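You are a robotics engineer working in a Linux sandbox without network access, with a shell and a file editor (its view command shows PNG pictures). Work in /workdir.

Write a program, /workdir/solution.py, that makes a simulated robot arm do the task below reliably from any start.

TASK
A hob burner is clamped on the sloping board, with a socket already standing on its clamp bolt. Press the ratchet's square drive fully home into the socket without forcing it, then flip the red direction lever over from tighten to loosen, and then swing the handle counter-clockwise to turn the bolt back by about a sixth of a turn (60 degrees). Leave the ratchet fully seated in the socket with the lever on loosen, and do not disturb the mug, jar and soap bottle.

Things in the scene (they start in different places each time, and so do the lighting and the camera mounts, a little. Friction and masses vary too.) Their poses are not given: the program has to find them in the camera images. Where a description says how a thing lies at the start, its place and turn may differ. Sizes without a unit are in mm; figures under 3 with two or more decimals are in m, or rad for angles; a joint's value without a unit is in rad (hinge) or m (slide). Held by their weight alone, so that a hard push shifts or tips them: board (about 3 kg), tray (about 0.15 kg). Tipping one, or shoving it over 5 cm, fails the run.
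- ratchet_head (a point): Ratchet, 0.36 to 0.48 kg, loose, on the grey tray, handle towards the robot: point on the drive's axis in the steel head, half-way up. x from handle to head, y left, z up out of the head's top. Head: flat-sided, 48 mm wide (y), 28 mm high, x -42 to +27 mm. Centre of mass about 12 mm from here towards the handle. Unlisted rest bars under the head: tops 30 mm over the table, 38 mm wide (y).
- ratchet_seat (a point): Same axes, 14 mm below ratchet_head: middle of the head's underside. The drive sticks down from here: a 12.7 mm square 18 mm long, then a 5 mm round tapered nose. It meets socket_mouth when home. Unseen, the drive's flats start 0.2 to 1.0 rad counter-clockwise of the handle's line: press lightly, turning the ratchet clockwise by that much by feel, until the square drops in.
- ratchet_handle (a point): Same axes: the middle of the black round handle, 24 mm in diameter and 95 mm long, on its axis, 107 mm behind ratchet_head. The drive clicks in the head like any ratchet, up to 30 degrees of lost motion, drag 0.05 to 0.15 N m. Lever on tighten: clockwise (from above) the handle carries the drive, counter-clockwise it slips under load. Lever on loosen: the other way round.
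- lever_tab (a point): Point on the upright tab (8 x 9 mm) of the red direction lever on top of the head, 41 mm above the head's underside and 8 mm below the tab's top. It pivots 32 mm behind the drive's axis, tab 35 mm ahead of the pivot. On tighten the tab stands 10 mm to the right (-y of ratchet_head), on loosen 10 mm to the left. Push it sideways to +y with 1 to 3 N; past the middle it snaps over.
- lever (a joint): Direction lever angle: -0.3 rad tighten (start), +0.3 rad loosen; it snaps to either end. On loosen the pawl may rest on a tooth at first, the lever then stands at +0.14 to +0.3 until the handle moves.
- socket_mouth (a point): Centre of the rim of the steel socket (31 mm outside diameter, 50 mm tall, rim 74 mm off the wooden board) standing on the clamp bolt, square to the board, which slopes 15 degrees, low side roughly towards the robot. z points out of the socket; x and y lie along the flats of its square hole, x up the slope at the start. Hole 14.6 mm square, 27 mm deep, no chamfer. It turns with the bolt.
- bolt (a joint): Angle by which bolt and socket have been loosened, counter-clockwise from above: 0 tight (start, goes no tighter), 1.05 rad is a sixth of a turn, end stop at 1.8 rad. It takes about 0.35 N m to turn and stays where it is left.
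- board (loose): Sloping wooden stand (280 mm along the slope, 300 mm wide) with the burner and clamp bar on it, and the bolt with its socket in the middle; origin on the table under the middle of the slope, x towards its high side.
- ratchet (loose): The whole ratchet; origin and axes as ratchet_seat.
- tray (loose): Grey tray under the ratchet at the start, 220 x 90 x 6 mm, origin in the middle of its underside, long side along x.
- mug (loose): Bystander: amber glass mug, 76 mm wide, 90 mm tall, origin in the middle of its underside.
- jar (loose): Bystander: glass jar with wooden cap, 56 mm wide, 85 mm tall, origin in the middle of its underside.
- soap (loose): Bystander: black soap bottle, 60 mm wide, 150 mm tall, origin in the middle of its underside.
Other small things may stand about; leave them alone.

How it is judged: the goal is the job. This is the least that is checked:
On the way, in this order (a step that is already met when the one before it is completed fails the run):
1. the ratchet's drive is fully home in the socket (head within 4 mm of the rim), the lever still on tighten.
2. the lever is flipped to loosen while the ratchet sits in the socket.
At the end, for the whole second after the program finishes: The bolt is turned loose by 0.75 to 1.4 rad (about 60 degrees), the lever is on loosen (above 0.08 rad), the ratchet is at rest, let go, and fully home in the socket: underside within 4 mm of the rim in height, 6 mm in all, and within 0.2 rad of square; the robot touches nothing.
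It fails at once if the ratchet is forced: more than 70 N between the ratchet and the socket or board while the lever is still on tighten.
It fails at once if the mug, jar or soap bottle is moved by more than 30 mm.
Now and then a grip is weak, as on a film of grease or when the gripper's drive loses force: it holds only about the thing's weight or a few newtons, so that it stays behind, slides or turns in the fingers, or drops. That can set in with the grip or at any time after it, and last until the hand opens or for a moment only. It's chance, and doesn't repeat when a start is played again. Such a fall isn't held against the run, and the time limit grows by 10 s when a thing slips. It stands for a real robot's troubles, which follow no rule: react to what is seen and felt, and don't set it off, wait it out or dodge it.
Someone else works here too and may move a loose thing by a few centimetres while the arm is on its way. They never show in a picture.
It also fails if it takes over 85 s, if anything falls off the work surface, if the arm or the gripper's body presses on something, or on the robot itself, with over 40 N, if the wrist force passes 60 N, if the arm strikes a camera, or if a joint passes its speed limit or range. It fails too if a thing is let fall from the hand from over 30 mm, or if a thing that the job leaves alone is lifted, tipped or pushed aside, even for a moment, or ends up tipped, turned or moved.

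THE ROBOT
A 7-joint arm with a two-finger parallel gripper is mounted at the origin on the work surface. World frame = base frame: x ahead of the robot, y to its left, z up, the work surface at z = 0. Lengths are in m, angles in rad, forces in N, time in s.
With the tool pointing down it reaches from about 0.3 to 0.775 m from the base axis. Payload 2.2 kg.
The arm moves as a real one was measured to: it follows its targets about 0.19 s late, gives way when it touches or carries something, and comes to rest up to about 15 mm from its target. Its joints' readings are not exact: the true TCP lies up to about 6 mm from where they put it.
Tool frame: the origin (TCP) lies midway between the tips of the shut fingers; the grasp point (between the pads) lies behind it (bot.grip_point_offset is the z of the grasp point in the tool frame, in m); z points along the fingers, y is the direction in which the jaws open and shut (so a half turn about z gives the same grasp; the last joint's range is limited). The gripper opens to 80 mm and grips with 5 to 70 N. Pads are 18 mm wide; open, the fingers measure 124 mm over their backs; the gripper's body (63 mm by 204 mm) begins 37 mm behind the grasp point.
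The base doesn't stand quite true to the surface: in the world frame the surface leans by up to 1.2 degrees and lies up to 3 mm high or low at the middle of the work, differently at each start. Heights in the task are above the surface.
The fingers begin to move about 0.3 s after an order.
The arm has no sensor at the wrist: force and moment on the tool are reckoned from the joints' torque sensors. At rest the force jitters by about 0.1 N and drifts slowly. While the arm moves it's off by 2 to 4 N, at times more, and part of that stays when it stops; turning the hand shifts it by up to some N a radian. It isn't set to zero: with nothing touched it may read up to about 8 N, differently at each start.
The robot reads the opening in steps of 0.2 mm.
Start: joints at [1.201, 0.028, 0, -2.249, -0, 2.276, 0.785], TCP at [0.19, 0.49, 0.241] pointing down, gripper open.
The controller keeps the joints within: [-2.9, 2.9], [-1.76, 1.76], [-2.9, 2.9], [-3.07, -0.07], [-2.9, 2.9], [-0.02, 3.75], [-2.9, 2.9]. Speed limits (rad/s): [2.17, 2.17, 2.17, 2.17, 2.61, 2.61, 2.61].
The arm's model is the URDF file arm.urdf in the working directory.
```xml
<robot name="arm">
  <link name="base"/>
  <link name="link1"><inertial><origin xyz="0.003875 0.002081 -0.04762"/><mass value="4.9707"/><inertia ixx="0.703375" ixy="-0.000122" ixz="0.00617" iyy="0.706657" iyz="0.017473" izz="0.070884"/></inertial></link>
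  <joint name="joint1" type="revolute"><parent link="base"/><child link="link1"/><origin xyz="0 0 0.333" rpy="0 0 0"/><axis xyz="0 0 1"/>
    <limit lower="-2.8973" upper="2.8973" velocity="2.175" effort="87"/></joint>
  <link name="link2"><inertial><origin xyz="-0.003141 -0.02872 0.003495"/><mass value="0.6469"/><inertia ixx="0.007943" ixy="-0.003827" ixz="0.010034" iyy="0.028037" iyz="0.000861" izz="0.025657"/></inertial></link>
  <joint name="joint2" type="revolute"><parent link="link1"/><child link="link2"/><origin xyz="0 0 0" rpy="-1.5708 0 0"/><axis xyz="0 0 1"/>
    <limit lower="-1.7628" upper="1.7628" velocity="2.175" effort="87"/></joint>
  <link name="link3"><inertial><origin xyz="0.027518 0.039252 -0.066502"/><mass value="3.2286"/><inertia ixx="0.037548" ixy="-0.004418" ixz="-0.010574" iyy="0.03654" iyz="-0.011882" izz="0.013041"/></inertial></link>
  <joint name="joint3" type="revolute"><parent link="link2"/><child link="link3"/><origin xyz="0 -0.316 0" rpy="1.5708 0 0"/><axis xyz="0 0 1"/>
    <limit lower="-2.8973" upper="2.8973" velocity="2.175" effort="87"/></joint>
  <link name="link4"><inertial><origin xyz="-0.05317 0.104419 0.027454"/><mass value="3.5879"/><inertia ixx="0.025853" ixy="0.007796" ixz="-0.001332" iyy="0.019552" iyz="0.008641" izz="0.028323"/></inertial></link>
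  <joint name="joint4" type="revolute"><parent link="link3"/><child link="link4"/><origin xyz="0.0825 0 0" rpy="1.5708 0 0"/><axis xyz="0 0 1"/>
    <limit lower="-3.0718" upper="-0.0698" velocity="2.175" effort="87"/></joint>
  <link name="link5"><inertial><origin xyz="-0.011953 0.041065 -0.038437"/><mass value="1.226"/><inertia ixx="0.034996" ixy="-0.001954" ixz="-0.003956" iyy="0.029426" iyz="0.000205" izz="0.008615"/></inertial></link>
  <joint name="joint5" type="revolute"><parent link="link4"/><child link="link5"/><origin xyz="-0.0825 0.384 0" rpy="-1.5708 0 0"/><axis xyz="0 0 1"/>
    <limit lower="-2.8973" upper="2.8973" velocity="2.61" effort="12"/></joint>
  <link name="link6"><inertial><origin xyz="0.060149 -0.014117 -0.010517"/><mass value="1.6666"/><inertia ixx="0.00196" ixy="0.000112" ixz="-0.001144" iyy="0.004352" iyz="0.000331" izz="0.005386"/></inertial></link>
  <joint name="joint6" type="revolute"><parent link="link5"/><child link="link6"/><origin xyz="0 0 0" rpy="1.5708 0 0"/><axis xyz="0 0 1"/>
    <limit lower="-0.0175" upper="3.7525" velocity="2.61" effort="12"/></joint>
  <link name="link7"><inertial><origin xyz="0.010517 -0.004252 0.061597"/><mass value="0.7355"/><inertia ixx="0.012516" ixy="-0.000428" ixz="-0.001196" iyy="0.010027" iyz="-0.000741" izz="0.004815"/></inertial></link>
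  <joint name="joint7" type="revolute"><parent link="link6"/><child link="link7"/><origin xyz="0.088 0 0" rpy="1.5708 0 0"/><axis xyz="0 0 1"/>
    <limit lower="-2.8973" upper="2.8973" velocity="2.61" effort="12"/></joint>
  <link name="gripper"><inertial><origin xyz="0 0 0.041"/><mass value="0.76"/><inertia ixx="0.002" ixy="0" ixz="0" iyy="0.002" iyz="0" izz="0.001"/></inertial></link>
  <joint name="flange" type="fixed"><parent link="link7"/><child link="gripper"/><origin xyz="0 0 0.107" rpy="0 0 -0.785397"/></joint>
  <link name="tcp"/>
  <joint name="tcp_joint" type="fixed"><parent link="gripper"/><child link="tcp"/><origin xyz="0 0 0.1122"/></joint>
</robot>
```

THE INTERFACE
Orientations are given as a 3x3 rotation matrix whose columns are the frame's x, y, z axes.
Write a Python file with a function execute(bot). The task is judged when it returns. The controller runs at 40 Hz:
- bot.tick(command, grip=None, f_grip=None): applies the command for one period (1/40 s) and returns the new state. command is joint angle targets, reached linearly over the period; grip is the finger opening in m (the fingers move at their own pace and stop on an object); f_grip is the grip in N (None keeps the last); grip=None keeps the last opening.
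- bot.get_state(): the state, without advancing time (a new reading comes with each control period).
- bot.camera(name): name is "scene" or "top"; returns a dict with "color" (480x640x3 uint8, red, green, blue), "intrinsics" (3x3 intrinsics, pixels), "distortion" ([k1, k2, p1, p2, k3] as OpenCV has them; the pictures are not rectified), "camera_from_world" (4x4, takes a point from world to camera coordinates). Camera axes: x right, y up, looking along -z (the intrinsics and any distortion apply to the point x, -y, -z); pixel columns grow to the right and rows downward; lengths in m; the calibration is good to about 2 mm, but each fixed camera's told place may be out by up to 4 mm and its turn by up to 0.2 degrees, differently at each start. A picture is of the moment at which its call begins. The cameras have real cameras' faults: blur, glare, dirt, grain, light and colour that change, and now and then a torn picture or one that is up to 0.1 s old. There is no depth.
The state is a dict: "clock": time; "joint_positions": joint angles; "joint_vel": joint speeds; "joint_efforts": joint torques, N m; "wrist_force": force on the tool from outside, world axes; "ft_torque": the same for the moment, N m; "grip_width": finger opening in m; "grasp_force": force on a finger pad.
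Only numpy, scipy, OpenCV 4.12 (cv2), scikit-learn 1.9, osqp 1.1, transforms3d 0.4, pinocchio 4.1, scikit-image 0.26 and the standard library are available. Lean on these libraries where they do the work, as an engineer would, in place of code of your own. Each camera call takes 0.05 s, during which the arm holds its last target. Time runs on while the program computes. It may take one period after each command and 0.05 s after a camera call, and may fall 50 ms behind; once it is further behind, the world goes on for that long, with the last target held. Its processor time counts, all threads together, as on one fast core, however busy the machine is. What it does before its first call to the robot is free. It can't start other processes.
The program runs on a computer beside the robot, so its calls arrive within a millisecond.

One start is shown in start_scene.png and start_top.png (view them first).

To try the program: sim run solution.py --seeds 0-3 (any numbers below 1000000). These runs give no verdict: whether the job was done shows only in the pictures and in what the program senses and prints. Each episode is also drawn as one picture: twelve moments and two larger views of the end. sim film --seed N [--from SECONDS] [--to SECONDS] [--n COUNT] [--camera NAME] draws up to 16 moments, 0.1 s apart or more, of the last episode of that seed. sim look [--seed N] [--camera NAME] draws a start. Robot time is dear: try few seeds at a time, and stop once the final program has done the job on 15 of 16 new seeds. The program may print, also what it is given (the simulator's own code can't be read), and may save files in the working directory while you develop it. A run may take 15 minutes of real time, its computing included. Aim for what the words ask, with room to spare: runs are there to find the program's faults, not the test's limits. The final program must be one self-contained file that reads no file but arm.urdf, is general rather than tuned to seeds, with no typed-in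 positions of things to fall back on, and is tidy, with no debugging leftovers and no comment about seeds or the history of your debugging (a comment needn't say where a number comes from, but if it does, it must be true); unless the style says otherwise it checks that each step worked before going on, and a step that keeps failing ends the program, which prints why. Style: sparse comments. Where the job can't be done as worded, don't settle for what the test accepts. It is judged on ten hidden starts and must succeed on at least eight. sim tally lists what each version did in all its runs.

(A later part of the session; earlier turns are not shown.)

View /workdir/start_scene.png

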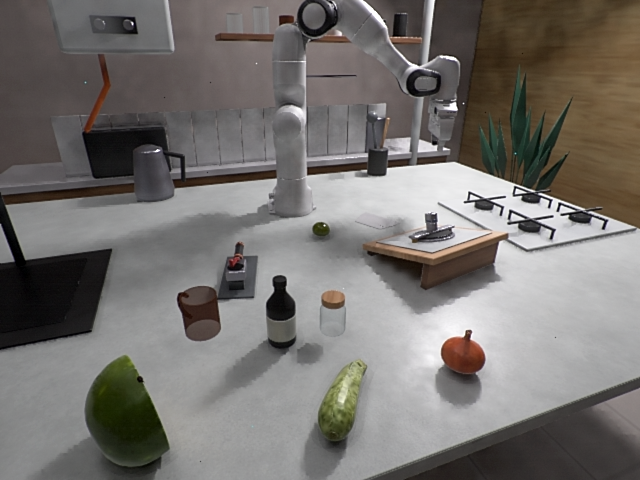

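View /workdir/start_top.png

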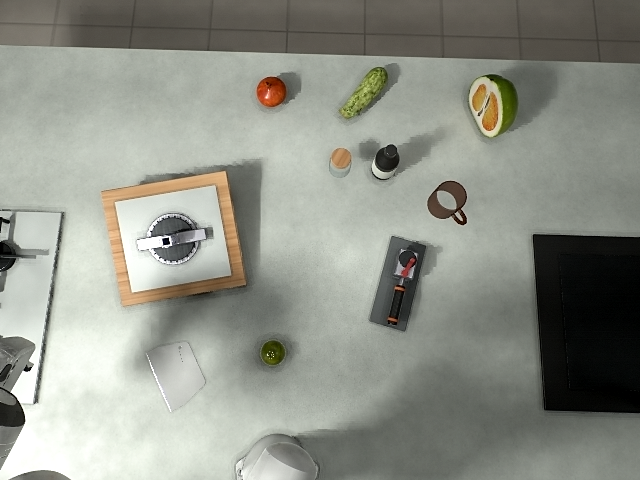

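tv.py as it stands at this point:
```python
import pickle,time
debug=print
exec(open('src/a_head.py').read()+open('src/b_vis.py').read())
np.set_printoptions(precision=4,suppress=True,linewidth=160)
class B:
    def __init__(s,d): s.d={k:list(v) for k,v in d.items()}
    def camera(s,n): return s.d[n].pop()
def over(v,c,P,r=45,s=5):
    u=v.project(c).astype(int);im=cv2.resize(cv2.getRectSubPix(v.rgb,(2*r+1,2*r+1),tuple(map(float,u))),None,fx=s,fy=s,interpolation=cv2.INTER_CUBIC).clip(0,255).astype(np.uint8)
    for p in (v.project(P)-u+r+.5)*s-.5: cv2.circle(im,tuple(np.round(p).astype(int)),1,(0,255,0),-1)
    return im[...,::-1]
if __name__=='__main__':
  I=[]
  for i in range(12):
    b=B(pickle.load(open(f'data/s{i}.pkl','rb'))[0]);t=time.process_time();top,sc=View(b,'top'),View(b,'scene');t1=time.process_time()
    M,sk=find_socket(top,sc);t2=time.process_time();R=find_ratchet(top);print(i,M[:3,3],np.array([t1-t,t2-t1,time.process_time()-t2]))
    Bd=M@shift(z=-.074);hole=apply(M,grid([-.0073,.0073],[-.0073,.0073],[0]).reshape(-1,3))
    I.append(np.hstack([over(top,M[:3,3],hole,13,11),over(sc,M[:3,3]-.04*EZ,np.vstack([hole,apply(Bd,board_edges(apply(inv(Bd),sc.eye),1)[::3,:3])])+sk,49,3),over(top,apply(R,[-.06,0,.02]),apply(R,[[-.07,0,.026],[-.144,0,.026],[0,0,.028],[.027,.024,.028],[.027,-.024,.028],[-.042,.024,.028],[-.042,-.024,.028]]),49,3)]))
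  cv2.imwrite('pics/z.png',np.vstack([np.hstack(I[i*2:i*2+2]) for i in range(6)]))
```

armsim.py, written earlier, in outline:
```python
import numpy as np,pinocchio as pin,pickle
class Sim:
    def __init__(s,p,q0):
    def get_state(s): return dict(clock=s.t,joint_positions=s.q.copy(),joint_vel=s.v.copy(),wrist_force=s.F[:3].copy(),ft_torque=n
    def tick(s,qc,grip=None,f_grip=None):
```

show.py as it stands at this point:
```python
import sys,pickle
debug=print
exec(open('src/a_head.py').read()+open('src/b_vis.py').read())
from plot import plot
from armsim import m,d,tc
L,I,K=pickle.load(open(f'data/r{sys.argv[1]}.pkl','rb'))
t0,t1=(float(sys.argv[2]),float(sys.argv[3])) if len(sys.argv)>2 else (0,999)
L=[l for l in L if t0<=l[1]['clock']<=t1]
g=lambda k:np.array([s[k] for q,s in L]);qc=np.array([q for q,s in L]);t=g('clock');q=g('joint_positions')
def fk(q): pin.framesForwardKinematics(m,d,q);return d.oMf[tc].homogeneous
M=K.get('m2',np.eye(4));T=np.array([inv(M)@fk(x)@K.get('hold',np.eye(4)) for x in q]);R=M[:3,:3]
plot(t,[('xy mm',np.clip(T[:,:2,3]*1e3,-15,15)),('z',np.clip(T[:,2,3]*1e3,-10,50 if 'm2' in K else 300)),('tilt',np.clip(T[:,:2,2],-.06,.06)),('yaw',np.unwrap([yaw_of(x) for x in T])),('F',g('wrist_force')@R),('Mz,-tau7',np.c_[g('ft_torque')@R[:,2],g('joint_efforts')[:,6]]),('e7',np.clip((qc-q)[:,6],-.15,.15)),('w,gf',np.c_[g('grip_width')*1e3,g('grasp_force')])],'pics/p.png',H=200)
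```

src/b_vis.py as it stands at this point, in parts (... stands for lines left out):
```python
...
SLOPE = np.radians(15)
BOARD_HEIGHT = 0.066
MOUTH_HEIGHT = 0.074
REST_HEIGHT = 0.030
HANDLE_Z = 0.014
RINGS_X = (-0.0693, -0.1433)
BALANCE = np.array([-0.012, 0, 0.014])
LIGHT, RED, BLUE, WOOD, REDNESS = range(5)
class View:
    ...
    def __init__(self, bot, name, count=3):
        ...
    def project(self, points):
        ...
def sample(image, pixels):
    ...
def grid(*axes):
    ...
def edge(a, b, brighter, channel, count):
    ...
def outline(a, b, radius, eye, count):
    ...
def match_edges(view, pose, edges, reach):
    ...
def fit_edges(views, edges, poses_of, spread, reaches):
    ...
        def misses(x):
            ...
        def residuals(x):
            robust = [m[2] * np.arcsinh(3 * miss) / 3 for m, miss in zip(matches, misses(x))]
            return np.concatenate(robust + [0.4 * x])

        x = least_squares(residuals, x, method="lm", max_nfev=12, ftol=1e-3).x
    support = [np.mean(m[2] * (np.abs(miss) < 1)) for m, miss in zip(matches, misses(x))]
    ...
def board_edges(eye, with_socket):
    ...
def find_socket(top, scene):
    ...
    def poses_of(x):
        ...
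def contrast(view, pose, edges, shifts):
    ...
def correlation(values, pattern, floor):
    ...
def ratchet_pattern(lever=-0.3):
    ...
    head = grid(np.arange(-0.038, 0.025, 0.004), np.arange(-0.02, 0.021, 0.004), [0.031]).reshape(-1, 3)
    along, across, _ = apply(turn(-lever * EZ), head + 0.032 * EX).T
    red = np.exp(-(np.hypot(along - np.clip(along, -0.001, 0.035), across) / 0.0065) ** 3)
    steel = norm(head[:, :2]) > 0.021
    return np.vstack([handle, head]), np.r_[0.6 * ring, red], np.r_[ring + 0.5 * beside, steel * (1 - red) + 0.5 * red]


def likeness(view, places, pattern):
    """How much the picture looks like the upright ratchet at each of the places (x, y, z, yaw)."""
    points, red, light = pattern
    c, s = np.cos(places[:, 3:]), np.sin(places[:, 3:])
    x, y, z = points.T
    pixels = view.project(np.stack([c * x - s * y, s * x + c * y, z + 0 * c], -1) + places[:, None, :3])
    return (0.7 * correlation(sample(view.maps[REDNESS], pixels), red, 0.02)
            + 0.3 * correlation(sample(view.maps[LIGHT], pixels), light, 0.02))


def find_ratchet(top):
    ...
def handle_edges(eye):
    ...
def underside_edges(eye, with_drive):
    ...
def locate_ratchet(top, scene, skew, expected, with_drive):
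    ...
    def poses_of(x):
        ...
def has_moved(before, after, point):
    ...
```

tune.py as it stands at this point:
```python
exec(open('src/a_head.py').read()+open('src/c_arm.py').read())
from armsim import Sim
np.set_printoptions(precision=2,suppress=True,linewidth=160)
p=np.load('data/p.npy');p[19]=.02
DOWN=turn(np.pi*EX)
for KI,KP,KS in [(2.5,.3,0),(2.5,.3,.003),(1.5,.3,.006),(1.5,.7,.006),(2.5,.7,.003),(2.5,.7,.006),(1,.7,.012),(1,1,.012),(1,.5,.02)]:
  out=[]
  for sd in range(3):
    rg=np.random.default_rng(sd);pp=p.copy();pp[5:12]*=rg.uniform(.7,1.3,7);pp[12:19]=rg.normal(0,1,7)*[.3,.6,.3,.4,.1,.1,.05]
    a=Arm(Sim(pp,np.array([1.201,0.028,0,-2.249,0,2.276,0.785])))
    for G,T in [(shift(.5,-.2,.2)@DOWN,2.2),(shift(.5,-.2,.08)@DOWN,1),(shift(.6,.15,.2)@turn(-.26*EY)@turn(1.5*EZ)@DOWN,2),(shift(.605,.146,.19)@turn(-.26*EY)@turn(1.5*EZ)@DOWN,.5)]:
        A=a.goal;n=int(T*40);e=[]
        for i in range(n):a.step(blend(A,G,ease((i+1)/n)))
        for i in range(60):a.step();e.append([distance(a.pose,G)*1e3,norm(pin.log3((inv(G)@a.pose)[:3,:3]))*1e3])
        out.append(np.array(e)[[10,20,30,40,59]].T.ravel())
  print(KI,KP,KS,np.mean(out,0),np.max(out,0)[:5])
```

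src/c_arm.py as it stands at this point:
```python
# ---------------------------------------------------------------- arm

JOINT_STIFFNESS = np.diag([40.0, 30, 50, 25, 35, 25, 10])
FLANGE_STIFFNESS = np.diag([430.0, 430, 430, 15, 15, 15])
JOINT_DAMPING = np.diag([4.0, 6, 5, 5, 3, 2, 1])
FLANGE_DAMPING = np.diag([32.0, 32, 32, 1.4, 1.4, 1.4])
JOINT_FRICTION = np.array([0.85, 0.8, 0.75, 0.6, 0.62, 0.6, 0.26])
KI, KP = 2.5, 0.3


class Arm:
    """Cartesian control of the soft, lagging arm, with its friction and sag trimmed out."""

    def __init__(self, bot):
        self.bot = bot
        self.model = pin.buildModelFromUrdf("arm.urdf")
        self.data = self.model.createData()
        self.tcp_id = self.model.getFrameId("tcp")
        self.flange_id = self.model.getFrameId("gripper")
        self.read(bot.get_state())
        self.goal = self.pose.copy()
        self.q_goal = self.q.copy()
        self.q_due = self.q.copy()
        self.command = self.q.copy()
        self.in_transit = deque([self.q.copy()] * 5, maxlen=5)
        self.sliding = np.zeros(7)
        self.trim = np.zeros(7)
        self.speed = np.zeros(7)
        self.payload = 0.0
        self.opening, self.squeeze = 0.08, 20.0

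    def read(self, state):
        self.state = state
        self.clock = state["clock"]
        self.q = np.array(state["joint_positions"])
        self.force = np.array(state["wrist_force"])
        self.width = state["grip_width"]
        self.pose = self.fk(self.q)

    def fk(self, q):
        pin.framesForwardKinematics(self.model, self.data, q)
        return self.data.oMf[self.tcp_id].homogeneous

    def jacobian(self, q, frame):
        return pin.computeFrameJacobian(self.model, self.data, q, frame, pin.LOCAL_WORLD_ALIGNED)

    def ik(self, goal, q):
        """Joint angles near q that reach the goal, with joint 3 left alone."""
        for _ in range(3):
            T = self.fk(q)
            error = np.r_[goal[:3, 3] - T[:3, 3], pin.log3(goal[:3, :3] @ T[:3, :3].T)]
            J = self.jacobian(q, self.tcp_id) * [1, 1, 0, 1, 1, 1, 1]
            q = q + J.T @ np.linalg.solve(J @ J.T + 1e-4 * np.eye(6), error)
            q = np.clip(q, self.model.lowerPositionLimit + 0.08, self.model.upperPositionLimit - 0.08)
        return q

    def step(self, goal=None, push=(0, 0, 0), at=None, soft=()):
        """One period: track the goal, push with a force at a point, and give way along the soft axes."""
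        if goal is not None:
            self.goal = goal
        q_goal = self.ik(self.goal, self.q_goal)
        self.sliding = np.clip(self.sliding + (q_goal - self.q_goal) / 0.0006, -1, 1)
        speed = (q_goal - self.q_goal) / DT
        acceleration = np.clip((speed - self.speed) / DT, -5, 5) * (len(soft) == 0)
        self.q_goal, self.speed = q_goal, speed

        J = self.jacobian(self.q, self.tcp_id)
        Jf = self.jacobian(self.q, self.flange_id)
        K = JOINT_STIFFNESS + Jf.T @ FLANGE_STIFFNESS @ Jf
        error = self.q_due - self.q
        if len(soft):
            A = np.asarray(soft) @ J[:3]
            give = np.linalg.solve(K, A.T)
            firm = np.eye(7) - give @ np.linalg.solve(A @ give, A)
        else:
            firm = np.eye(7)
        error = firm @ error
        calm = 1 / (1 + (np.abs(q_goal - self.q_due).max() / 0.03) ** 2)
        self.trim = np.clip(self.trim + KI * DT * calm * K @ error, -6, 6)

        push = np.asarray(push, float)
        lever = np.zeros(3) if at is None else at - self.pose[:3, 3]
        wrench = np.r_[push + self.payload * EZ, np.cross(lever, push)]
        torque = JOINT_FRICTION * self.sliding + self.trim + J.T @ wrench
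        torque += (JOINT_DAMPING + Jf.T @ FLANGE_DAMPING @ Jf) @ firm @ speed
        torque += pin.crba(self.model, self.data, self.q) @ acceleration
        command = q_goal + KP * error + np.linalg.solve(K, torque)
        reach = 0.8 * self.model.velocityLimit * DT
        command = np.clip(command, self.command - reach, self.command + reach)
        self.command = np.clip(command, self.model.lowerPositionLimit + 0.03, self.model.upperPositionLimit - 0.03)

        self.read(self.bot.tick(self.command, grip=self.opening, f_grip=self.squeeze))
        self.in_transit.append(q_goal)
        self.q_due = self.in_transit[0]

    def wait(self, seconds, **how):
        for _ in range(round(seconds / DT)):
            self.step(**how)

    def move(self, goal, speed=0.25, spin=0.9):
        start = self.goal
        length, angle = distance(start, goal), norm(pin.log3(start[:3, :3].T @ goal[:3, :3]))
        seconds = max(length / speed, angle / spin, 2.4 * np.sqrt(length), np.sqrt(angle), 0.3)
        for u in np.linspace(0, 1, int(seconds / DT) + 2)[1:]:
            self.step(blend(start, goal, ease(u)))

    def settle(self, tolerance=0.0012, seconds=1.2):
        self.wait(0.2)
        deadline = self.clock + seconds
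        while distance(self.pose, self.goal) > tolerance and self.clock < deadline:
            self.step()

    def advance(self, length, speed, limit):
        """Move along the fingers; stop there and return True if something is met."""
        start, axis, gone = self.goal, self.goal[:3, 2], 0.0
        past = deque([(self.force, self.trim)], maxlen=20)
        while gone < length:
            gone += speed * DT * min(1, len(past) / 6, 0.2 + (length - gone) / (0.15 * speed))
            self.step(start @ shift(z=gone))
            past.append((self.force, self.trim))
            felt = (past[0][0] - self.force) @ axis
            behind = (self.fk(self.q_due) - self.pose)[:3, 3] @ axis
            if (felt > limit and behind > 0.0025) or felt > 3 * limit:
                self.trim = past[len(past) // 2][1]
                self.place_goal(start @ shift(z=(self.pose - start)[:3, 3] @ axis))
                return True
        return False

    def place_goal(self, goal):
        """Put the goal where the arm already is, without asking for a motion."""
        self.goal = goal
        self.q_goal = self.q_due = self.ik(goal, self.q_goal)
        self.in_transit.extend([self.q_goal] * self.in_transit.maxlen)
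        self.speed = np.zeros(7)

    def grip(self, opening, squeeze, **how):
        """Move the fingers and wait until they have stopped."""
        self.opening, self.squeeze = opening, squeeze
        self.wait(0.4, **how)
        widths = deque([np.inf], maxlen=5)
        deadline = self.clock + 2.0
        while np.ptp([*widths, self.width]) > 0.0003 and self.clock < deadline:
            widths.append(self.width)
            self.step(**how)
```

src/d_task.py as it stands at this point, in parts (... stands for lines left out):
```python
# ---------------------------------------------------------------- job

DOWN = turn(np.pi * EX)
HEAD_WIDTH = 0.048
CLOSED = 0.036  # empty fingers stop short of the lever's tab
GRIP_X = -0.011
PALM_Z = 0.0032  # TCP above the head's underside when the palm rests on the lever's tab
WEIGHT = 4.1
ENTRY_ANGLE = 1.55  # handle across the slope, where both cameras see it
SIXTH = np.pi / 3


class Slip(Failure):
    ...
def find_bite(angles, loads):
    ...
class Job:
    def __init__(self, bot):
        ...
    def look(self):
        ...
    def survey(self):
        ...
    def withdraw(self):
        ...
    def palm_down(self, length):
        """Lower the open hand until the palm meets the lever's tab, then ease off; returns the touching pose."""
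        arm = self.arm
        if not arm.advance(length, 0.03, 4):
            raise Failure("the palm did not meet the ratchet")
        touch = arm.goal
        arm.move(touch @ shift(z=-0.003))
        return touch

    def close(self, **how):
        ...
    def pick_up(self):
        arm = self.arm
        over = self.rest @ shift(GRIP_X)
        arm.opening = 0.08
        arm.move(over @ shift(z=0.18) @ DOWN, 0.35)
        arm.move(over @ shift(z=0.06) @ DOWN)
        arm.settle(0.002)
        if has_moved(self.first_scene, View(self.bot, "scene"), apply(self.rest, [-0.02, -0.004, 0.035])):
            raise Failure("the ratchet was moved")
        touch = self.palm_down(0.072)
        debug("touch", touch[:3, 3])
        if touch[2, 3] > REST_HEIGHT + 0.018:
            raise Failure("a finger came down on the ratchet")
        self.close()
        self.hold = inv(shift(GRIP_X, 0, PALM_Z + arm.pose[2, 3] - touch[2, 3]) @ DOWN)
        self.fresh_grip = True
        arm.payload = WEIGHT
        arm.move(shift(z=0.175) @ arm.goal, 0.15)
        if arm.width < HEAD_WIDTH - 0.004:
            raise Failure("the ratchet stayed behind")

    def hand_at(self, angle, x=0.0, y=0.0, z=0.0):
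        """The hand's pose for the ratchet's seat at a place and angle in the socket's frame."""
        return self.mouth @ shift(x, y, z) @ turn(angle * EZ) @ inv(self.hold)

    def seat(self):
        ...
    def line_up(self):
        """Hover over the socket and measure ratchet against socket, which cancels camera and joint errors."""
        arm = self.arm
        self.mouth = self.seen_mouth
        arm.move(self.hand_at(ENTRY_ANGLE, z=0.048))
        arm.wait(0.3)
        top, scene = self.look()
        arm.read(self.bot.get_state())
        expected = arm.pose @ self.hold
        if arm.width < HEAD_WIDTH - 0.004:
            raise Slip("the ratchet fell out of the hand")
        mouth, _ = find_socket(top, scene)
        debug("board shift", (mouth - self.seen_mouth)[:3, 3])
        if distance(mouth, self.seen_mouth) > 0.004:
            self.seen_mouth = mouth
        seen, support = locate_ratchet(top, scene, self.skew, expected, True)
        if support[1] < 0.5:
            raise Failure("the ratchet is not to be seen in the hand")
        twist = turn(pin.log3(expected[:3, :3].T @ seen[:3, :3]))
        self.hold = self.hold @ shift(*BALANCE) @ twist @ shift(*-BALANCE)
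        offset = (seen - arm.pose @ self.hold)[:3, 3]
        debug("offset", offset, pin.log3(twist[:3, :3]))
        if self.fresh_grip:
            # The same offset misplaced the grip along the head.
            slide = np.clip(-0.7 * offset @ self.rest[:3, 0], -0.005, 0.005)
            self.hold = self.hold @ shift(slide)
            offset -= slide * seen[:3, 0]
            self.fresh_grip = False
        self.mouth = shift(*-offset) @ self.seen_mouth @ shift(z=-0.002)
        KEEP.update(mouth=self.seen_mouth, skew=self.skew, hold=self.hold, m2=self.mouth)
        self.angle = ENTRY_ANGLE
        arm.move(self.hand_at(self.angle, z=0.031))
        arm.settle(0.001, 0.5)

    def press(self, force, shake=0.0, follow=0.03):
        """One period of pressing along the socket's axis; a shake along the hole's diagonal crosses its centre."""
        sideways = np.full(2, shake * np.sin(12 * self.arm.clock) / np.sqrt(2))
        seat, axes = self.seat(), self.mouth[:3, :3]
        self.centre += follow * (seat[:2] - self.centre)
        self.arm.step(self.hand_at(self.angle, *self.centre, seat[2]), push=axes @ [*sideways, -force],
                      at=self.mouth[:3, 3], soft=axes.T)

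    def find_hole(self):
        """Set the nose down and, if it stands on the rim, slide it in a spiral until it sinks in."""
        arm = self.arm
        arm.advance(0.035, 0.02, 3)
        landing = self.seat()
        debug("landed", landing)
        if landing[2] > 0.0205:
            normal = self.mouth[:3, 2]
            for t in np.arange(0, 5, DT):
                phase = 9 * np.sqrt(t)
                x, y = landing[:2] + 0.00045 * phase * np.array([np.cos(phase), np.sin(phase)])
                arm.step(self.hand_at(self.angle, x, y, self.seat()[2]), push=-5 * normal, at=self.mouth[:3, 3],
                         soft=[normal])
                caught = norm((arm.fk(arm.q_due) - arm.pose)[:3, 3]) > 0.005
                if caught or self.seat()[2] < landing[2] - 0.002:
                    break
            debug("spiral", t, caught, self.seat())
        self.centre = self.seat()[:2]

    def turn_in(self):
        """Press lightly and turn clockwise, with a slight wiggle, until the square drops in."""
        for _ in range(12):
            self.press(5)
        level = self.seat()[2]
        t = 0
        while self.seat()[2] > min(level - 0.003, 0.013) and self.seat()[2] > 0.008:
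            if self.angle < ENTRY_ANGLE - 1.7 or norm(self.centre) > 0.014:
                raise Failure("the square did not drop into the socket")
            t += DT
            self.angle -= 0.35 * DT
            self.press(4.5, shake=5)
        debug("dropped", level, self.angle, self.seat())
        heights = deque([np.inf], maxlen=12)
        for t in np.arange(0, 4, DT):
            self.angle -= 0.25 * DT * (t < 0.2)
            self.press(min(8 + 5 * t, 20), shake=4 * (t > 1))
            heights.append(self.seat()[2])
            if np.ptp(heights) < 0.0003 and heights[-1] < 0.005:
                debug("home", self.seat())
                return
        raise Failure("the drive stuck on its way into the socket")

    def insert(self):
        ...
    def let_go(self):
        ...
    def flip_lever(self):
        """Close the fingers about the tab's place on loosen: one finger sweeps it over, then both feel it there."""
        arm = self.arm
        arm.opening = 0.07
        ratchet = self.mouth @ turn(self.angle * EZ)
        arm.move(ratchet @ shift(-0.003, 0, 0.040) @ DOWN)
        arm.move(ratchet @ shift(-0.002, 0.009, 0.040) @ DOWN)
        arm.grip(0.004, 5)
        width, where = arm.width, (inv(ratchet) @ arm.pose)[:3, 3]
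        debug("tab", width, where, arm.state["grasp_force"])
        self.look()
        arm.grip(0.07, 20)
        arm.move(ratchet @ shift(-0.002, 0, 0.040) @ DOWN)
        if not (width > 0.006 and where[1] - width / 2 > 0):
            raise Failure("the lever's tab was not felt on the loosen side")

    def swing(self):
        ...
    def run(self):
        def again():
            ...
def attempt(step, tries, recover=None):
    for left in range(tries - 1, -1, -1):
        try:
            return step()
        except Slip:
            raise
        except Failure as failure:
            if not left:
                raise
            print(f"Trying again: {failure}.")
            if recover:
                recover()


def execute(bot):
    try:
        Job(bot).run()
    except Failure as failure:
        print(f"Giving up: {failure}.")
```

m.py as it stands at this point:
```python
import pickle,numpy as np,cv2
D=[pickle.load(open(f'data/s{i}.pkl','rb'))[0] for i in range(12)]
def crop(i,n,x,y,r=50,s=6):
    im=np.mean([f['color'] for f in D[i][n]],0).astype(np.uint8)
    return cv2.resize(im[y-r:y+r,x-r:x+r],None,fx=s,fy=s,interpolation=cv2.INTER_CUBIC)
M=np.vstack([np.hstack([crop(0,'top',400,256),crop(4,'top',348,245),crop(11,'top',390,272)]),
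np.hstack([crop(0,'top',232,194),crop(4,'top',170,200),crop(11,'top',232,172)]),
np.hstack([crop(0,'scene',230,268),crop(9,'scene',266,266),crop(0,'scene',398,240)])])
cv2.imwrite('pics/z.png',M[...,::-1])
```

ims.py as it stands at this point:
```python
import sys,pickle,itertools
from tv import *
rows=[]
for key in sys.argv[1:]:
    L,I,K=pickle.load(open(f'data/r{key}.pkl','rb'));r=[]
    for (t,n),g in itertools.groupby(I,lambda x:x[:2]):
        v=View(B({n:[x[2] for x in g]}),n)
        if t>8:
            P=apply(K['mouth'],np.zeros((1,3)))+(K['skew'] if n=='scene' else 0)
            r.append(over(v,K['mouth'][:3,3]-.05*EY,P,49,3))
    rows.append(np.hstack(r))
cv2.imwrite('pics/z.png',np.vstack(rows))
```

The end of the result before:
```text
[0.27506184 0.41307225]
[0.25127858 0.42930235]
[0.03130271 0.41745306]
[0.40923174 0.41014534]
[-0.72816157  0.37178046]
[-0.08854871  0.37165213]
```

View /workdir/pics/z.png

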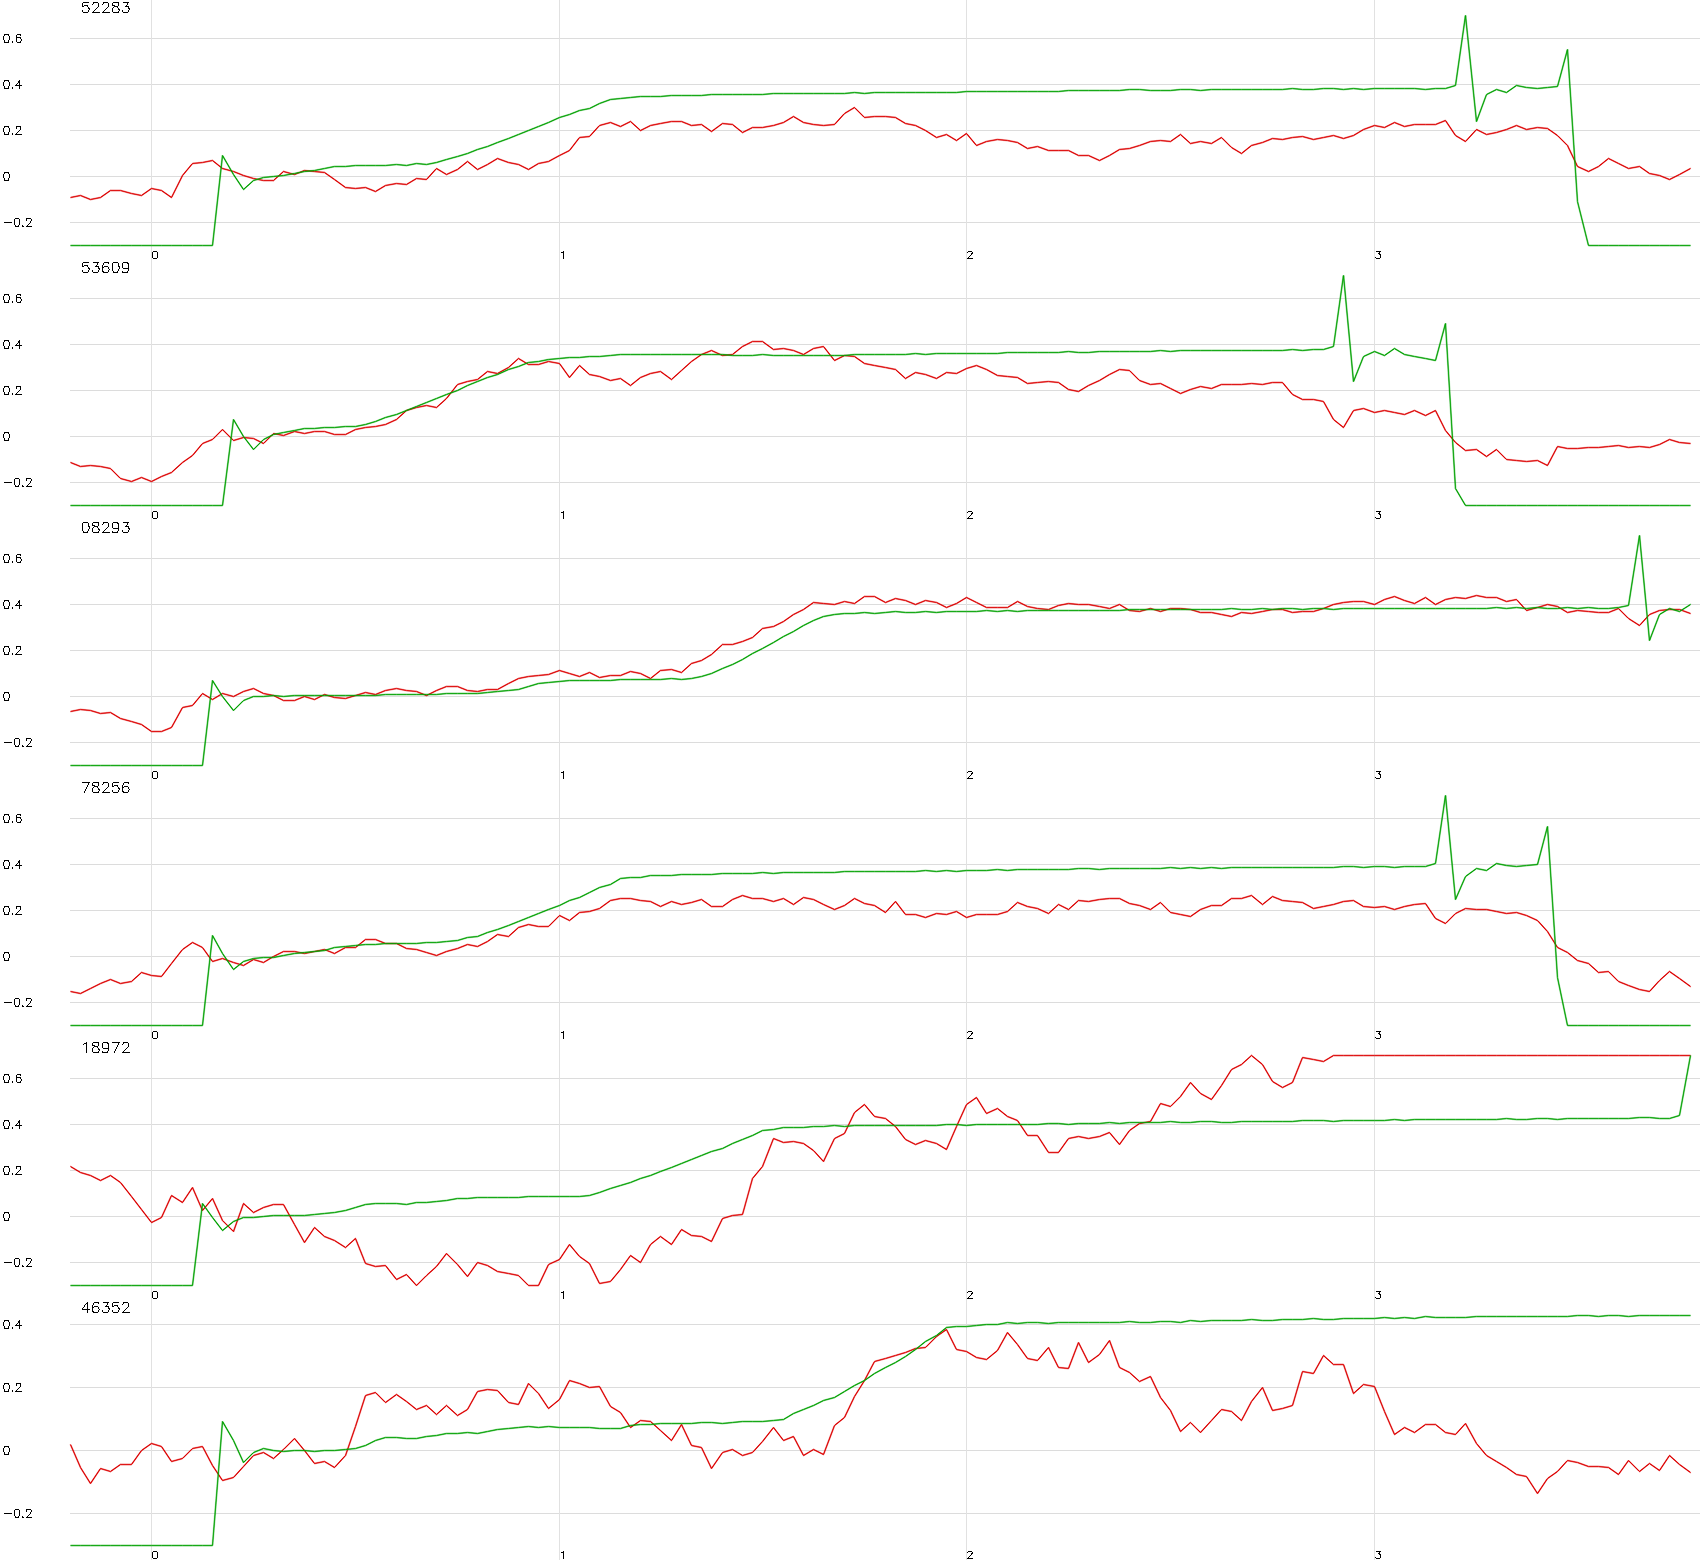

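```bash
cd /workdir; python - <<'E'
s=open('src/b_vis.py').read()
s=s.replace('''            robust = [m[2] * np.arcsinh(3 * miss) / 3 for m, miss in zip(matches, misses(x))]
            return np.concatenate(robust + [0.4 * x])

        x = least_squares(residuals, x, method="lm", max_nfev=12, ftol=1e-3).x
''','''            return np.concatenate([m[2] * miss for m, miss in zip(matches, misses(x))] + [0.4 * x])

        x = least_squares(residuals, x, loss="soft_l1", f_scale=0.25, max_nfev=15, ftol=1e-4).x
''')
s=s.replace('''def likeness(view, places, pattern):
    """How much the picture looks like the upright ratchet at each of the places (x, y, z, yaw)."""''','''def likeness(view, places, pattern, frame=np.eye(4)):
    """How much the picture looks like the ratchet upright at each of the places (x, y, z, yaw) in the frame."""''')
s=s.replace("view.project(np.stack([c * x - s * y, s * x + c * y, z + 0 * c], -1) + places[:, None, :3])","view.project(apply(frame, np.stack([c * x - s * y, s * x + c * y, z + 0 * c], -1) + places[:, None, :3]))")
s+='''def lever_on_loosen(top, ratchet):
    steps = 0.001 * np.arange(-2, 3)
    places = grid(steps, steps, [0], [0]).reshape(-1, 4)
    loosen, tighten = (likeness(top, places, ratchet_pattern(lever), ratchet).max() for lever in (0.3, -0.3))
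    debug("lever", loosen, tighten)
    return loosen > tighten


def crowding(top, ratchet, mouth, grip_x):
    """Share of the room needed by the gripper's body, for a grip at grip_x, in which something shows."""
    reach = np.arange(0.05, 0.113, 0.004)
    body = grid(grip_x + np.arange(-0.032, 0.033, 0.004), np.r_[reach, -reach], [0.045, 0.06, 0.09, 0.12])
    points = apply(ratchet, body.reshape(-1, 4, 3))

    def shadow_on(frame):
        eye, p = apply(inv(frame), top.eye), apply(inv(frame), points)
        return np.abs(eye + (p - eye) * eye[2] / (eye[2] - p[..., 2:]))[..., :2]

    board = mouth @ shift(z=-MOUTH_HEIGHT)
    over_tray = np.all(shadow_on(ratchet @ shift(-0.055, 0, -0.024)) < [0.125, 0.056], -1)
    over_board = np.all(shadow_on(board) < [0.152, 0.165], -1)
    in_board = np.all(np.abs(apply(inv(board), points) + 0.1 * EZ) < [0.14, 0.15, 0.1], -1)
    light, wood, red = (sample(cv2.blur(top.maps[c], (3, 3)), top.project(points)) for c in (LIGHT, WOOD, REDNESS))
    odd = (light < 0.62 * np.percentile(light, 80)) | (wood > 0.15) | (red > 0.08)
    return np.mean(in_board | (odd & ~over_tray & ~over_board))


'''
open('src/b_vis.py','w').write(s)

s=open('src/c_arm.py').read()
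s=s.replace('''        self.sliding = np.zeros(7)
''','''        self.sent = deque([self.q.copy()] * 5, maxlen=5)
        self.wrist_torque = 0.0
        self.sliding = np.zeros(7)
''')
s=s.replace('''        self.read(self.bot.tick(''','''        q_before = self.q
        self.read(self.bot.tick(''')
s=s.replace('''        self.q_due = self.in_transit[0]
''','''        self.q_due = self.in_transit[0]
        self.sent.append(self.command)
        # The last joint's deflection tells its load far more cleanly than its torque sensor.
        self.wrist_torque = K[6] @ (self.sent[0] - self.q) - D[6] @ (self.q - q_before) / DT
''')
s=s.replace('''        error = self.q_due - self.q
''','''        D = JOINT_DAMPING + Jf.T @ FLANGE_DAMPING @ Jf
''').replace("error = firm @ error","error = firm @ (self.q_due - self.q)")
s=s.replace('''        torque += (JOINT_DAMPING + Jf.T @ FLANGE_DAMPING @ Jf) @ firm @ speed
        torque += pin.crba''','''        torque += D @ firm @ speed + pin.crba''')
s=s.replace("reach = 0.8 *","reach = 0.7 *")
s=s.replace('''    def move(self, goal, speed=0.25, spin=0.9):
''','''    def move(self, goal, speed=0.25, spin=0.75, until=lambda: False):
        """Go straight to the goal; returns True if cut short by until()."""
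''').replace('''            self.step(blend(start, goal, ease(u)))
''','''            self.step(blend(start, goal, ease(u)))
            if until():
                return True
        return False
''')
s=s.replace('''        self.state = state
''','').replace('''        self.pose = self.fk(self.q)
''','''        self.pad_force = state["grasp_force"]
        self.pose = self.fk(self.q)
''')
open('src/c_arm.py','w').write(s)
E
cat > src/d_task.py <<'E'
# ---------------------------------------------------------------- job

DOWN = turn(np.pi * EX)
HEAD_WIDTH, HANDLE_WIDTH = 0.048, 0.024
GRIPS_X = (-0.011, -0.088, -0.102)  # on the head at the centre of mass or, short of room, on the handle
PALM_Z = 0.0032  # TCP above the head's underside when the palm rests on the lever's tab
TAB_Z = 0.040
WEIGHT = 4.1
ENTRY_ANGLE = 1.55  # handle across the slope, where both cameras see it
BITE_LOAD = 0.22  # rise in wrist torque that means the pawl has taken hold
WIND_UP = 0.10  # spring in the ratchet between that load and the bolt giving way
SIXTH = np.pi / 3


class Dropped(Failure):
    """The ratchet has left the hand."""


def attempt(step, tries, recover=lambda: None, fatal=()):
    for left in reversed(range(tries)):
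        try:
            return step()
        except Failure as failure:
            if not left or isinstance(failure, fatal):
                raise
            print(f"Trying again: {failure}.")
            recover()


class Job:
    """seen_mouth is the socket as the cameras place it, mouth the socket as the arm's joints place it."""

    def __init__(self, bot):
        self.bot = bot
        self.arm = Arm(bot)
        self.bite = None

    def run(self):
        attempt(self.survey, 3)
        attempt(self.fetch_and_insert, 4, self.start_over)
        self.let_go()
        attempt(self.loosen, 3)
        attempt(self.inspect, 3, self.tidy)

    # -- looking and feeling

    def look(self):
        return View(self.bot, "top"), View(self.bot, "scene")

    def survey(self):
        top, self.first_scene = self.look()
        self.seen_mouth, self.skew = find_socket(top, self.first_scene)
        self.rest = find_ratchet(top)
        self.grip_x = min(GRIPS_X, key=lambda x: max(crowding(top, self.rest, self.seen_mouth, x), 0.006))
        debug("crowd", [crowding(top, self.rest, self.seen_mouth, x) for x in GRIPS_X])

    def follow_board(self, top, scene):
        """Update the socket's place; returns True if the board has been moved."""
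        try:
            mouth, _ = find_socket(top, scene)
        except Failure:
            return False
        moved = distance(mouth, self.seen_mouth) > 0.004
        debug("shift", (mouth - self.seen_mouth)[:3, 3])
        if moved:
            self.mouth = mouth @ inv(self.seen_mouth) @ self.mouth
            self.seen_mouth = mouth
        return moved

    def hand_at(self, angle, x=0.0, y=0.0, z=0.0):
        """The hand's pose for the ratchet's seat at a place and angle in the socket's frame."""
        return self.mouth @ shift(x, y, z) @ turn(angle * EZ) @ inv(self.hold)

    def over_head(self, y, z):
        return self.mouth @ turn(self.angle * EZ) @ shift(-0.002, y, z) @ DOWN

    def seat(self):
        return (inv(self.mouth) @ self.arm.pose @ self.hold)[:3, 3]

    def grip_empty(self):
        return self.arm.width < self.grip_width - 0.005

    def grip_weak(self):
        return self.arm.pad_force < 0.7 * self.arm.squeeze

    def check_held(self):
        if self.grip_empty():
            raise Dropped("the ratchet slipped out of the hand")

    # -- small motions

    def withdraw(self):
        arm = self.arm
        arm.move(shift(z=max(0.0, 0.23 - arm.goal[2, 3])) @ arm.goal)
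        yaw = np.clip((yaw_of(arm.goal) + 1.8) % (2 * np.pi) - 1.3, 0.5, 3.3)
        arm.move(shift(0.3, 0.35, 0.28) @ turn(yaw * EZ) @ DOWN, 0.35)

    def start_over(self):
        if not self.grip_empty() and self.arm.payload:
            raise Failure("the drive would not go into the socket")
        self.arm.payload = 0
        self.arm.grip(0.08, 20)
        self.withdraw()
        attempt(self.survey, 3)

    def palm_down(self, length):
        """Lower the open hand until the palm meets the lever's tab; returns the hand's pose there."""
        if not self.arm.advance(length, 0.03, 4):
            raise Failure("the palm did not meet the ratchet")
        return self.arm.goal

    def close(self, width, squeeze, **how):
        """Grip; should the ratchet slip out, the fingers stop short of the lever's tab."""
        self.grip_width = width
        self.arm.grip(width - 0.012, squeeze, **how)
        debug("gripped", self.arm.width, self.arm.pad_force)
        if abs(self.arm.width - width) > 0.004:
            raise Failure("the fingers did not close squarely on the ratchet")
        if self.grip_weak():
            raise Failure("the grip is weak")

    def press(self, force, shake=0.0, follow=0.03):
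        """One period of pressing along the socket's axis; a shake along the hole's diagonal crosses its centre."""
        self.check_held()
        sideways = np.full(2, shake * np.tanh(2.5 * np.sin(12 * self.arm.clock)) / np.sqrt(2))
        seat, axes = self.seat(), self.mouth[:3, :3]
        self.centre += follow * (seat[:2] - self.centre)
        self.arm.step(self.hand_at(self.angle, *self.centre, seat[2]), push=axes @ [*sideways, -force],
                      at=self.mouth[:3, 3], soft=axes.T)

    def turn_back(self, angle):
        while self.angle > angle:
            self.angle -= 0.5 * DT
            self.press(6, follow=0.1)

    def let_go(self):
        arm = self.arm
        arm.place_goal(arm.pose)
        arm.payload = 0
        arm.grip(0.07, arm.squeeze, soft=np.eye(3))

    # -- ratchet into the socket

    def fetch_and_insert(self):
        self.pick_up()
        self.mouth = self.seen_mouth
        attempt(self.insert, 3, self.lift_off, fatal=Dropped)

    def pick_up(self):
        arm = self.arm
        by_head = self.grip_x == GRIPS_X[0]
        self.grip_width = HEAD_WIDTH if by_head else HANDLE_WIDTH
        over = self.rest @ shift(self.grip_x)
        arm.move(over @ shift(z=0.18) @ DOWN, 0.33)
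        arm.move(over @ shift(z=0.06) @ DOWN)
        arm.settle(0.002)
        if has_moved(self.first_scene, View(self.bot, "scene"), apply(self.rest, [-0.02, -0.004, 0.035])):
            raise Failure("the ratchet was moved")
        if by_head:
            underside = self.palm_down(0.072)[2, 3] - PALM_Z
            debug("underside", underside)
            if abs(underside - REST_HEIGHT) > 0.013:
                raise Failure("the ratchet is not where it was seen")
            arm.move(arm.goal @ shift(z=-0.003))
        else:
            underside = REST_HEIGHT
            if arm.advance(0.057, 0.04, 4):
                raise Failure("the hand met something on its way to the handle")
        self.close(self.grip_width, 70)
        self.hold = inv(shift(self.grip_x, 0, arm.pose[2, 3] - underside) @ DOWN)
        self.fresh_grip = True

        arm.payload = WEIGHT
        resting = arm.goal
        if arm.move(shift(z=0.175) @ resting, 0.15, until=self.grip_weak):
            arm.move(resting, 0.15, until=self.grip_empty)
            arm.payload = 0
            raise Failure("the grip gave way in lifting")

    def insert(self):
        self.line_up()
        self.find_hole()
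        self.turn_in()
        self.press_home()

    def lift_off(self):
        rise = max(0.0, 0.048 - self.seat()[2])
        self.arm.place_goal(self.arm.pose)
        self.arm.move(shift(*rise * self.mouth[:3, 2]) @ self.arm.goal)

    def line_up(self):
        """Hover over the socket and measure ratchet against socket, which cancels camera and joint errors."""
        arm = self.arm
        self.angle = ENTRY_ANGLE
        arm.move(self.hand_at(self.angle, z=0.048), until=self.grip_empty)
        arm.wait(0.3)
        self.check_held()
        top, scene = self.look()
        arm.read(self.bot.get_state())
        expected = arm.pose @ self.hold
        self.follow_board(top, scene)
        seen, support = locate_ratchet(top, scene, self.skew, expected, True)
        if support[1] < 0.4 or sum(support) < 0.8:
            raise Failure("the ratchet is not to be seen in the hand")
        twist = turn(pin.log3(expected[:3, :3].T @ seen[:3, :3]))
        pads = shift(self.grip_x, 0, HANDLE_Z)
        self.hold = self.hold @ pads @ twist @ inv(pads)
        offset = (seen - arm.pose @ self.hold)[:3, 3]
        debug("offset", offset, pin.log3(twist[:3, :3]))
        # What is too much for a calibration error is a slide in the fingers; the error also misplaced the grip.
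        along = offset @ seen[:3, 0]
        slide = along - np.clip(along, -0.012, 0.012)
        if self.fresh_grip:
            slide += np.clip(-0.5 * offset @ self.rest[:3, 0], -0.004, 0.004)
        self.fresh_grip = False
        self.hold = self.hold @ shift(slide)
        self.mouth = shift(*(slide * seen[:3, 0] - offset)) @ self.seen_mouth
        KEEP.update(mouth=self.seen_mouth, skew=self.skew, hold=self.hold, m2=self.mouth)
        arm.move(self.hand_at(self.angle, z=0.031))
        arm.settle(0.001, 0.5)

    def find_hole(self):
        """Set the nose down and, if it stands on the rim, slide it in a spiral until it sinks in."""
        arm = self.arm
        self.check_held()
        arm.advance(0.03, 0.02, 3)
        landing, normal, trim = self.seat(), self.mouth[:3, 2], arm.trim
        debug("landed", landing)
        if abs(landing[2] - 0.018) > 0.003 and self.follow_board(*self.look()):
            raise Failure("the board was moved")
        if landing[2] > 0.021:
            for phase in 9 * np.sqrt(np.arange(0, 5, DT)):
                x, y = landing[:2] + 0.00045 * phase * np.array([np.cos(phase), np.sin(phase)])
                arm.step(self.hand_at(self.angle, x, y, self.seat()[2]), push=-5 * normal, at=self.mouth[:3, 3],
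                         soft=[normal])
                caught = distance(arm.fk(arm.q_due), arm.pose) > 0.005
                if caught or self.seat()[2] < landing[2] - 0.002:
                    break
            else:
                raise Failure("the nose did not find the hole")
            arm.trim = trim
            debug("spiral", phase, caught, self.seat())
        self.centre = self.seat()[:2]

    def turn_in(self):
        """Press lightly and turn clockwise, then back if need be, until the square drops in."""
        for _ in range(10):
            self.press(5)
        dropped = np.clip(self.seat()[2] - 0.004, 0.008, 0.014)
        sweep = np.arange(ENTRY_ANGLE, ENTRY_ANGLE - 1.45, -0.33 * DT)
        for self.angle in np.r_[sweep, sweep[::-1]]:
            self.press(5, shake=2.5 if self.grip_weak() else 5.5)
            if norm(self.centre) > 0.014:
                raise Failure("the drive wandered off the socket")
            if self.seat()[2] < dropped:
                debug("dropped", self.angle, self.seat())
                return
        raise Failure("the square did not drop into the socket")

    def press_home(self):
        heights = deque([np.inf], maxlen=12)
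        for t in np.arange(0, 4, DT):
            self.press(min(7 + 4 * t, 18), shake=4 * (t > 1))
            heights.append(self.seat()[2])
            if np.ptp(heights) < 0.0003 and heights[-1] < 0.005 and norm(self.seat()) < 0.014:
                debug("home", self.seat())
                self.mouth = self.mouth @ shift(*self.seat())
                return
        raise Failure("the drive did not go home")

    # -- lever and bolt

    def loosen(self):
        try:
            if self.bite is None:
                self.feel_height()
                attempt(self.flip_lever, 3)
            self.swing()
        finally:
            self.let_go()

    def feel_height(self):
        """Pat the ratchet home with the palm, which also gives its exact height."""
        if distance(self.arm.goal, self.over_head(0, 0.01)) > 0.025:
            self.arm.move(self.arm.goal @ shift(z=-0.03))
            self.arm.move(self.over_head(0, TAB_Z))
        self.arm.move(self.over_head(0, 0.015))
        height = (inv(self.mouth) @ self.palm_down(0.035))[2, 3] - PALM_Z
        debug("height", height)
        self.mouth = self.mouth @ shift(z=height)

    def flip_lever(self):
        """Close the fingers about the tab's place on loosen: one finger sweeps it over, then both feel it there."""
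        arm = self.arm
        arm.move(self.over_head(0, TAB_Z))
        arm.move(self.over_head(0.009, TAB_Z))
        arm.grip(0.004, 5)
        width, middle = arm.width, -(inv(self.over_head(0, TAB_Z)) @ arm.pose)[1, 3]
        debug("tab", width, middle)
        arm.grip(0.07, 5)
        arm.move(self.over_head(0, TAB_Z))
        if width < 0.006 or middle < width / 2:
            raise Failure("the lever's tab was not felt on the loosen side")

    def swing(self):
        """Turn counter-clockwise through the lost motion, then a sixth of a turn from where the bolt gives."""
        arm = self.arm
        self.hold = inv(shift(-0.002, 0, 0.009) @ DOWN)
        arm.move(self.hand_at(self.angle))
        arm.settle(0.002, 0.5)
        self.close(HEAD_WIDTH, 50, soft=np.eye(3))
        self.centre = self.seat()[:2]
        width = arm.width
        if self.bite is None:
            self.turn_back(min(self.angle - 0.15, ENTRY_ANGLE))
        start, loads = self.angle, []
        while self.bite is None or self.angle < self.bite + SIXTH:
            self.angle += 0.5 * DT
            self.press(3, follow=0.1)
            loads.append(-arm.wrist_torque)
            if arm.width > width + 0.0025:
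                self.angle -= 0.2
                raise Failure("the ratchet turned in the fingers")
            if self.bite is None and len(loads) > 14:
                if min(loads[-3:]) > min(np.median(loads[8:13]), 0.5) + BITE_LOAD:
                    self.bite = yaw_of(inv(self.mouth) @ arm.pose @ self.hold) + WIND_UP
                elif self.angle > start + 1.35:
                    raise Failure("the ratchet did not take hold of the bolt")
        debug("bite", self.bite - start, np.median(loads[8:13]), loads[-1], self.angle, self.seat())
        self.turn_back(self.angle - 0.15)
        for _ in range(6):
            self.press(8)

    def inspect(self):
        self.arm.move(self.arm.goal @ shift(z=-0.06))
        self.withdraw()
        top, scene = self.look()
        self.follow_board(top, scene)
        expected = self.seen_mouth @ turn(self.angle * EZ)
        seen, support = locate_ratchet(top, scene, self.skew, expected, False)
        error = inv(expected) @ seen
        debug("final", error[:3, 3], pin.log3(error[:3, :3]))
        if max(support) < 0.5 or error[2, 3] > 0.004:
            raise Failure("the ratchet does not look fully seated")
        if not lever_on_loosen(top, seen):
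            raise Failure("the lever does not look to be on loosen")

    def tidy(self):
        self.arm.move(self.over_head(0, 0.08))
        self.feel_height()
        self.flip_lever()


def execute(bot):
    try:
        Job(bot).run()
        print("Done: ratchet seated, lever on loosen, bolt turned back a sixth of a turn.")
    except Failure as failure:
        print(f"Giving up: {failure}.")
E
cat > tc.py <<'E'
from tv import *
import tv
tv.debug=lambda *a:None
for i in range(12):
    b=B(pickle.load(open(f'data/s{i}.pkl','rb'))[0]);top,sc=View(b,'top'),View(b,'scene');t=time.process_time()
    M,sk=find_socket(top,sc);t=time.process_time()-t;R=find_ratchet(top);print(i,M[:3,3],round(t,2),np.array([crowding(top,R,M,x) for x in (-.011,-.088,-.102)]))
import itertools
from armsim import m,d,tc
def fk(q): pin.framesForwardKinematics(m,d,q);return d.oMf[tc].homogeneous
for key in '73040 52283 53609 08293 78256 18972 46352'.split():
    L,I,K=pickle.load(open(f'data/r{key}.pkl','rb'));V={}
    for (t,n),g in itertools.groupby(I,lambda x:x[:2]): V.setdefault(t,{})[n]=View(B({n:[x[2] for x in g]}),n)
    for t in sorted(V)[1:]:
        s=[s for q,s in L if s['clock']<=t][-1];e=fk(s['joint_positions'])@inv(shift(-.011,0,.0065)@turn(np.pi*EX))
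        if len(V[t])==2 and abs(s['grip_width']-.048)<.003 and distance(e,K['mouth'])<.07:
            T,su=locate_ratchet(V[t]['top'],V[t]['scene'],K['skew'],e,True);print(key,t,(inv(e)@T)[:3,3],pin.log3((inv(e)@T)[:3,:3]),np.array(su))
E
python tc.py
```

```text
0 [0.6005 0.112  0.15  ] 0.08 [0. 0. 0.]
1 [0.6495 0.2462 0.1317] 0.07 [0. 0. 0.]
2 [0.6006 0.1378 0.1424] 0.07 [0. 0. 0.]
3 [0.6448 0.088  0.1377] 0.07 [0. 0. 0.]
4 [0.5594 0.2812 0.1415] 0.07 [0. 0. 0.]
5 [0.59   0.1316 0.1395] 0.07 [0. 0. 0.]
6 [0.5724 0.1709 0.1389] 0.06 [0. 0. 0.]
7 [0.5668 0.1138 0.1423] 0.07 [0.1438 0.0014 0.    ]
8 [0.538  0.2072 0.1317] 0.07 [0. 0. 0.]
9 [0.6861 0.0815 0.1385] 0.07 [0. 0. 0.]
10 [0.5598 0.1223 0.1393] 0.07 [0. 0. 0.]
11 [0.6412 0.164  0.1326] 0.07 [0. 0. 0.]
73040 10.3167 [-0.0025  0.0013  0.0046] [-0.     -0.0565 -0.0162] [0.8265 0.9898]
52283 11.2333 [ 0.0118  0.0022 -0.0043] [ 0.      0.0161 -0.0533] [0.9951 0.9335]
53609 10.05 [-0.0033  0.0003  0.0015] [ 0.     -0.0228  0.0423] [0.9796 0.9751]
08293 9.8167 [ 0.0004  0.003  -0.0005] [-0.     -0.036   0.0359] [0.9667 0.9842]
78256 10.0333 [-0.0001  0.006   0.0039] [0.     0.0036 0.0315] [0.9833 0.9661]
18972 23.125 [0.0041 0.004  0.0015] [-0.     -0.0067  0.0174] [0.9667 0.984 ]
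18972 34.7583 [0.0042 0.0044 0.0028] [-0.     -0.0156  0.0198] [0.9833 0.9854]
46352 10.2417 [0.     0.0048 0.0015] [-0.     -0.0093  0.0128] [1.     0.7498]
```

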